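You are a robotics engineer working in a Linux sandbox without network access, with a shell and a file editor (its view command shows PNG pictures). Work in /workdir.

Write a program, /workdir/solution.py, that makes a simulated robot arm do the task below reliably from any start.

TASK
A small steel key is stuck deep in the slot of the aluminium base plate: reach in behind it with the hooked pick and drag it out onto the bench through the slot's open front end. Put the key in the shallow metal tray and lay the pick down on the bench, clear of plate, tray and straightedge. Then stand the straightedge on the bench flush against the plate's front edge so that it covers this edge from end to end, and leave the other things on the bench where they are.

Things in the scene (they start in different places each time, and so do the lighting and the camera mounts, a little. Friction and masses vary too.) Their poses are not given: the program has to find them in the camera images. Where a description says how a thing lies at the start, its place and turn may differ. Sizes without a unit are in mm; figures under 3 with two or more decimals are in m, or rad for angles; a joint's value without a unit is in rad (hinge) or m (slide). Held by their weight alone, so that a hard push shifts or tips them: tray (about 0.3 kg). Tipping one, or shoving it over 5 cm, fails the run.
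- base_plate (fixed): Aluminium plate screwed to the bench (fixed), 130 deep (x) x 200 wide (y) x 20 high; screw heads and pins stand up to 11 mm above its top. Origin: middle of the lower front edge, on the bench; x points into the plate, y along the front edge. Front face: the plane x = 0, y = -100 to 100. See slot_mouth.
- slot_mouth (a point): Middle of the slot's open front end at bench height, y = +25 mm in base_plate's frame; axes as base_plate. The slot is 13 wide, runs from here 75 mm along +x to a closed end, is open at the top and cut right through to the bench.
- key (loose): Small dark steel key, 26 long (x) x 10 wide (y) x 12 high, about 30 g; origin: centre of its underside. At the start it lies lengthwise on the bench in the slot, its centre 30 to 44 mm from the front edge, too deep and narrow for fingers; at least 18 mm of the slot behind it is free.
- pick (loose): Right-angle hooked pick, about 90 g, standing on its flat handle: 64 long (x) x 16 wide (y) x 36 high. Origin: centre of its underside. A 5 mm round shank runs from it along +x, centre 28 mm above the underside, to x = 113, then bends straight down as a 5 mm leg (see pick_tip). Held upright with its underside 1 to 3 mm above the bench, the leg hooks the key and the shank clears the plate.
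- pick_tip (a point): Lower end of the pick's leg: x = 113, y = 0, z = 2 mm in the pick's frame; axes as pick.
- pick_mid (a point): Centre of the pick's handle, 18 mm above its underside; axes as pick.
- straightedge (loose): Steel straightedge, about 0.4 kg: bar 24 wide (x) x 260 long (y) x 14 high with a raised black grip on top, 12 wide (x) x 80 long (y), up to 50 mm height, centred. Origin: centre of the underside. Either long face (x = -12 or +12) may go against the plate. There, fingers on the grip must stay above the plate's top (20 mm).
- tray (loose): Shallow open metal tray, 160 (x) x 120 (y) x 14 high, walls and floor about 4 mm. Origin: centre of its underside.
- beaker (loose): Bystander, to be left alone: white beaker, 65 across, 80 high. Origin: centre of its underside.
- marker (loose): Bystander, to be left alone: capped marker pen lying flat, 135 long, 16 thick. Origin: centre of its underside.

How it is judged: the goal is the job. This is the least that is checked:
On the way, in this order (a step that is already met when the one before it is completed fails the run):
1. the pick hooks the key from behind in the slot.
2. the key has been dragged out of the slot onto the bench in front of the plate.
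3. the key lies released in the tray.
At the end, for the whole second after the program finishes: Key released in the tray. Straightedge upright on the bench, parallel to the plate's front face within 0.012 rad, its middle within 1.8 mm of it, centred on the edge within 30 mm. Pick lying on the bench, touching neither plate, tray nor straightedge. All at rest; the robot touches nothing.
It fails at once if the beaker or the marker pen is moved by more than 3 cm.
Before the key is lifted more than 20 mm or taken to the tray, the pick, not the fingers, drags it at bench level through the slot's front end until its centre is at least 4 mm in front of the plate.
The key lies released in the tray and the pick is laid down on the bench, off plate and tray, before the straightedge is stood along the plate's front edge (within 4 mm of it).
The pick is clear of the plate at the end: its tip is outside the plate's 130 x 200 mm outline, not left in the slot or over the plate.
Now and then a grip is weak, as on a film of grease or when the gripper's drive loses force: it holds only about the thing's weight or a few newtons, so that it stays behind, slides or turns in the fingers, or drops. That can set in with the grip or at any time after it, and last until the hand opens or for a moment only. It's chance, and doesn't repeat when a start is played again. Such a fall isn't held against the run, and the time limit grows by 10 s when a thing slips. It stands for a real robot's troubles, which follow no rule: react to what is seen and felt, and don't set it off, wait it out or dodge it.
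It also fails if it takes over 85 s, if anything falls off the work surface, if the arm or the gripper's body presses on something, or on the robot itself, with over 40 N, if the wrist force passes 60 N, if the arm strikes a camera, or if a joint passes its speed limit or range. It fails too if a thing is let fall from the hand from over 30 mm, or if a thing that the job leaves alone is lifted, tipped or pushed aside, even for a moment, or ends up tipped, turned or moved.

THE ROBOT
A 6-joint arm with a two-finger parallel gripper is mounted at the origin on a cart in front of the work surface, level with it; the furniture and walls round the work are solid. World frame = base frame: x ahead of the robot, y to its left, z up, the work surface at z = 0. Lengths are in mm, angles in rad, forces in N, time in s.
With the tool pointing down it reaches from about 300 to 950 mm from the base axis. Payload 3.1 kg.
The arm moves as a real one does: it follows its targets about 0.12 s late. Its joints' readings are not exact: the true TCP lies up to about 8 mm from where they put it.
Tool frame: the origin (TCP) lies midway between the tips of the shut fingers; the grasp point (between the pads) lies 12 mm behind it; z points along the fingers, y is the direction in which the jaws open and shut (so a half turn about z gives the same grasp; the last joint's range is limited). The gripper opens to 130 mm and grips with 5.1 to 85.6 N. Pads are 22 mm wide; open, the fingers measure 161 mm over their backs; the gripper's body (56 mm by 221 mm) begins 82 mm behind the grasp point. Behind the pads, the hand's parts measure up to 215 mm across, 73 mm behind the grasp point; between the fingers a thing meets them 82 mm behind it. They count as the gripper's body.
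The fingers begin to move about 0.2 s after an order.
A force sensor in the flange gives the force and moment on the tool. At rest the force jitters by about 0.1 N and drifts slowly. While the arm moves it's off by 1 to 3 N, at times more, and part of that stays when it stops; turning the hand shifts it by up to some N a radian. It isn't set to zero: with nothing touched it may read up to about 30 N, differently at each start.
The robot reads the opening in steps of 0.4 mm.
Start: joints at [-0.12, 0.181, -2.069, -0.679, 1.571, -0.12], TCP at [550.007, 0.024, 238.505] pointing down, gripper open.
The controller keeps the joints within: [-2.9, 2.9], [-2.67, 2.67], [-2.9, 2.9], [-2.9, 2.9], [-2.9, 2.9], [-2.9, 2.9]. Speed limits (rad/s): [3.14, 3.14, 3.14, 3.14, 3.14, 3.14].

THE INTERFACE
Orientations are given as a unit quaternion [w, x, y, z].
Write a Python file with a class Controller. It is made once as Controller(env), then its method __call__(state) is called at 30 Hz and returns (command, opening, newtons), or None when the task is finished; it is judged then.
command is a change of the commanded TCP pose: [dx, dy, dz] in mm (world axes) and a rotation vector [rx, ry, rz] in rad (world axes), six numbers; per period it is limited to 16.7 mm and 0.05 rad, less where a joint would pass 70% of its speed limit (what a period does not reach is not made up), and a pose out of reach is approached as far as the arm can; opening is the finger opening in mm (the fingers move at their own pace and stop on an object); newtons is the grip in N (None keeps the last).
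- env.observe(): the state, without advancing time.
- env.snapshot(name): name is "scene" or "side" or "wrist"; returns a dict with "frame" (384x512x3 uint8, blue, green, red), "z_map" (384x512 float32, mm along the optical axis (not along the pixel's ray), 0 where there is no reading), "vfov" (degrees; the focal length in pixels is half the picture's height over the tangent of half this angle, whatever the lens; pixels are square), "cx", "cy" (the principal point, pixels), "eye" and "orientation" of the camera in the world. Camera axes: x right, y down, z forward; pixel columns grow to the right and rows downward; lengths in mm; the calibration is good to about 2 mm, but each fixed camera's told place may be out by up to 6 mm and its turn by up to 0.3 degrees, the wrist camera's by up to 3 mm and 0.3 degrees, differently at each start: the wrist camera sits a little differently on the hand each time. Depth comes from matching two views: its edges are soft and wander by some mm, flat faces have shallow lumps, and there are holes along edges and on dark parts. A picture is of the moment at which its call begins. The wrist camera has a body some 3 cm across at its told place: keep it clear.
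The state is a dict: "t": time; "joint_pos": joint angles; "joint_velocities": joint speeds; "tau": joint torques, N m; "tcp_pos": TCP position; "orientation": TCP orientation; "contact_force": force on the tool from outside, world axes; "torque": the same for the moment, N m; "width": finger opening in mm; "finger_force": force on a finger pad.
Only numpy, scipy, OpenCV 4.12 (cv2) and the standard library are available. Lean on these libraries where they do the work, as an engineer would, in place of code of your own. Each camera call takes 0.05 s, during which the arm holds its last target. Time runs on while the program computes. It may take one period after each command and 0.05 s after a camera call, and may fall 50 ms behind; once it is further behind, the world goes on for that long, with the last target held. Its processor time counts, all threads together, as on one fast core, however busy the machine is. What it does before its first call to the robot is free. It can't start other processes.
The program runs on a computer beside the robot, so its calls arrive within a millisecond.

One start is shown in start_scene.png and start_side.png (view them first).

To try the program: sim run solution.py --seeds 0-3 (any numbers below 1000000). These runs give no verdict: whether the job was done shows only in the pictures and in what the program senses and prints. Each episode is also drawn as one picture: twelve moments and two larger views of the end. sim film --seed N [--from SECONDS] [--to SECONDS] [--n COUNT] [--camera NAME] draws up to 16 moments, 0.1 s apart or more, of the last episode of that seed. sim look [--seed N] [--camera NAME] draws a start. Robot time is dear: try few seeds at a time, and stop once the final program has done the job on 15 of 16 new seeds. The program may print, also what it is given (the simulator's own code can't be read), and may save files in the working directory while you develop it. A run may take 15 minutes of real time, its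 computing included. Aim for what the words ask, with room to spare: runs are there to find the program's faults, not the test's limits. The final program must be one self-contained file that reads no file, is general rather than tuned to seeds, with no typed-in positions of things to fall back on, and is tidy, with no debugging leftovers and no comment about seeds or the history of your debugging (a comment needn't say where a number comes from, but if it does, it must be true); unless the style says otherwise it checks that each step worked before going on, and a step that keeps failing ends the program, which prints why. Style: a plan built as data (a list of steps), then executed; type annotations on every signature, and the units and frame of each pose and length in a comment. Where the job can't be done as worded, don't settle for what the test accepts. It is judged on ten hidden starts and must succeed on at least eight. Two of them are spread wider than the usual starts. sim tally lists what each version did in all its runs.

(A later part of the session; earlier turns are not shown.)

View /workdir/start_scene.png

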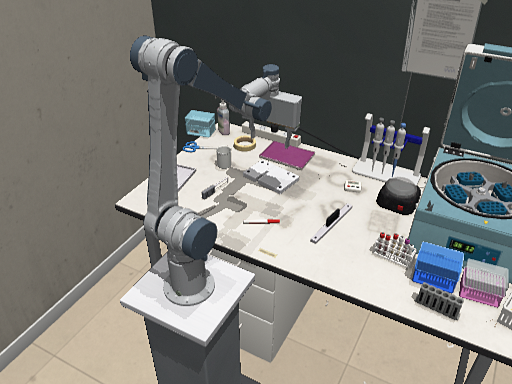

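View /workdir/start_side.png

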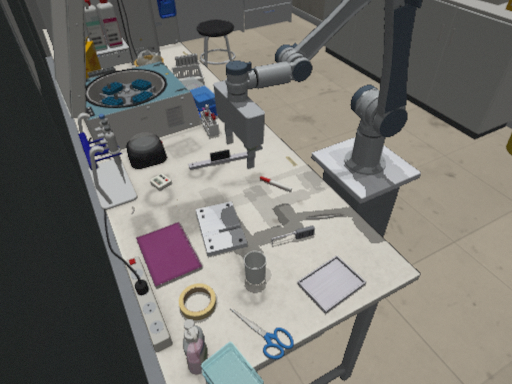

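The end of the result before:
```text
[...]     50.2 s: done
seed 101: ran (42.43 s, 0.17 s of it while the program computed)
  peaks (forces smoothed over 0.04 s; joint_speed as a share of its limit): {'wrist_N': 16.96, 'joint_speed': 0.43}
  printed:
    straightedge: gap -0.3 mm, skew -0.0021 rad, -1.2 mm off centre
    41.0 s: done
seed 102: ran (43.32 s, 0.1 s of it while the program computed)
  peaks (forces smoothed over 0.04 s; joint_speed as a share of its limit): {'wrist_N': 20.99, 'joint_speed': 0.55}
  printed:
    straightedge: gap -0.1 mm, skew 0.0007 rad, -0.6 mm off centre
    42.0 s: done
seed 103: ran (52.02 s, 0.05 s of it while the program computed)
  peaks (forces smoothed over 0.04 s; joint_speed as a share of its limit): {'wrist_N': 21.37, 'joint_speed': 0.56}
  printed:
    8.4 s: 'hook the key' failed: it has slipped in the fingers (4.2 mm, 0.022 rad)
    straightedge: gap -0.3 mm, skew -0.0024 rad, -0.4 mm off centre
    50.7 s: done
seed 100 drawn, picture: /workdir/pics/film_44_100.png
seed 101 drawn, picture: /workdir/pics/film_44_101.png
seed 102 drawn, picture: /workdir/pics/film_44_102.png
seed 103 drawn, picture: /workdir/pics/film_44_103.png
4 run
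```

```bash
cd /workdir; sim run solution.py --seeds 104-115
```

```text
seed 104: ran (44.43 s, 0.15 s of it while the program computed)
  peaks (forces smoothed over 0.04 s; joint_speed as a share of its limit): {'wrist_N': 25.12, 'joint_speed': 0.4}
  printed:
    straightedge: gap -0.5 mm, skew -0.0006 rad, 0.8 mm off centre
    43.0 s: done
seed 105: ran (42.53 s, 0.15 s of it while the program computed)
  peaks (forces smoothed over 0.04 s; joint_speed as a share of its limit): {'wrist_N': 23.89, 'joint_speed': 0.62}
  printed:
    straightedge: gap -0.6 mm, skew 0.0002 rad, -0.7 mm off centre
    41.1 s: done
seed 106: ran (43.23 s, 0.11 s of it while the program computed)
  peaks (forces smoothed over 0.04 s; joint_speed as a share of its limit): {'wrist_N': 24.56, 'joint_speed': 0.52}
  printed:
    straightedge: gap -0.2 mm, skew -0.0025 rad, -0.9 mm off centre
    41.8 s: done
seed 107: stopped at 85.00 s: out of time (85.0 s, 0.12 s of it while the program computed)
  peaks (forces smoothed over 0.04 s; joint_speed as a share of its limit): {'wrist_N': 59.55, 'joint_speed': 0.54}
  printed:
    37.4 s: 'stand it against the plate' failed: it met the bench too early
    45.0 s: 'stand it against the plate' failed: it met the bench too early
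    54.7 s: 'take the straightedge' failed: cannot find the straightedge
    63.9 s: 'take the straightedge' failed: cannot find the straightedge
    73.1 s: 'take the straightedge' failed: cannot find the straightedge
    82.4 s: 'take the straightedge' failed: cannot find the straightedge
seed 108: ran (51.19 s, 0.17 s of it while the program computed)
  peaks (forces smoothed over 0.04 s; joint_speed as a share of its limit): {'wrist_N': 24.42, 'joint_speed': 0.6}
  printed:
    straightedge: gap -0.5 mm, skew -0.0014 rad, 0.9 mm off centre
    49.8 s: done
seed 109: ran (43.09 s, 0.17 s of it while the program computed)
  peaks (forces smoothed over 0.04 s; joint_speed as a share of its limit): {'wrist_N': 30.61, 'joint_speed': 0.55}
  printed:
    straightedge: gap -0.0 mm, skew -0.0028 rad, 0.3 mm off centre
    41.7 s: done
seed 110: ran (42.87 s, 0.15 s of it while the program computed)
  peaks (forces smoothed over 0.04 s; joint_speed as a share of its limit): {'wrist_N': 16.21, 'joint_speed': 0.58}
  printed:
    straightedge: gap -0.3 mm, skew -0.0000 rad, 0.6 mm off centre
    41.5 s: done
seed 111: ran (53.09 s, 0.12 s of it while the program computed)
  peaks (forces smoothed over 0.04 s; joint_speed as a share of its limit): {'wrist_N': 25.16, 'joint_speed': 0.47}
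  printed:
    straightedge: gap -0.7 mm, skew -0.0005 rad, 0.4 mm off centre
    51.7 s: done
seed 112: ran (42.26 s, 0.16 s of it while the program computed)
  peaks (forces smoothed over 0.04 s; joint_speed as a share of its limit): {'wrist_N': 21.28, 'joint_speed': 0.53}
  printed:
    straightedge: gap 0.0 mm, skew 0.0006 rad, -0.7 mm off centre
    40.9 s: done
seed 113: stopped at 32.98 s: the force at the wrist passed 60 N (32.98 s)
  peaks (forces smoothed over 0.04 s; joint_speed as a share of its limit): {'wrist_N': 65.76, 'joint_speed': 0.62}
  printed:
    5.7 s: 'hook the key' failed: the fingers have lost their force
    28.4 s: 'put the key in the tray' failed: the fingers have lost their force
    33.0 s: 'take the key' failed: the hand met something in its way
seed 114: ran (45.51 s, 0.16 s of it while the program computed)
  peaks (forces smoothed over 0.04 s; joint_speed as a share of its limit): {'wrist_N': 18.61, 'joint_speed': 0.44}
  printed:
    straightedge: gap -0.2 mm, skew -0.0027 rad, 0.3 mm off centre
    44.1 s: done
seed 115: stopped at 37.73 s: the force at the wrist passed 60 N (37.73 s, 0.12 s of it while the program computed)
  peaks (forces smoothed over 0.04 s; joint_speed as a share of its limit): {'wrist_N': 61.19, 'joint_speed': 0.58}
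  printed:
    37.2 s: 'stand it against the plate' failed: the hand met something in its way
seed 104 drawn, picture: /workdir/pics/film_56_104.png
seed 105 drawn, picture: /workdir/pics/film_56_105.png
seed 106 drawn, picture: /workdir/pics/film_56_106.png
seed 107 drawn, picture: /workdir/pics/film_56_107.png
seed 108 drawn, picture: /workdir/pics/film_56_108.png
seed 109 drawn, picture: /workdir/pics/film_56_109.png
seed 110 drawn, picture: /workdir/pics/film_56_110.png
seed 111 drawn, picture: /workdir/pics/film_56_111.png
seed 112 drawn, picture: /workdir/pics/film_56_112.png
seed 113 drawn, picture: /workdir/pics/film_56_113.png
seed 114 drawn, picture: /workdir/pics/film_56_114.png
seed 115 drawn, picture: /workdir/pics/film_56_115.png
12 run
```

```bash
cd /workdir; sim film --seed 107 --from 33 --to 46 --n 16 --camera wrist; sim film --seed 113 --from 26.5 --to 33 --n 16 --camera wrist; sim film --seed 115 --from 32.5 --to 37.7 --n 16 --camera wrist
```

View /workdir/pics/part_3_107.png

View /workdir/pics/part_4_113.png

View /workdir/pics/part_5_115.png

```text
picture: /workdir/pics/part_3_107.png
picture: /workdir/pics/part_4_113.png
picture: /workdir/pics/part_5_115.png
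```

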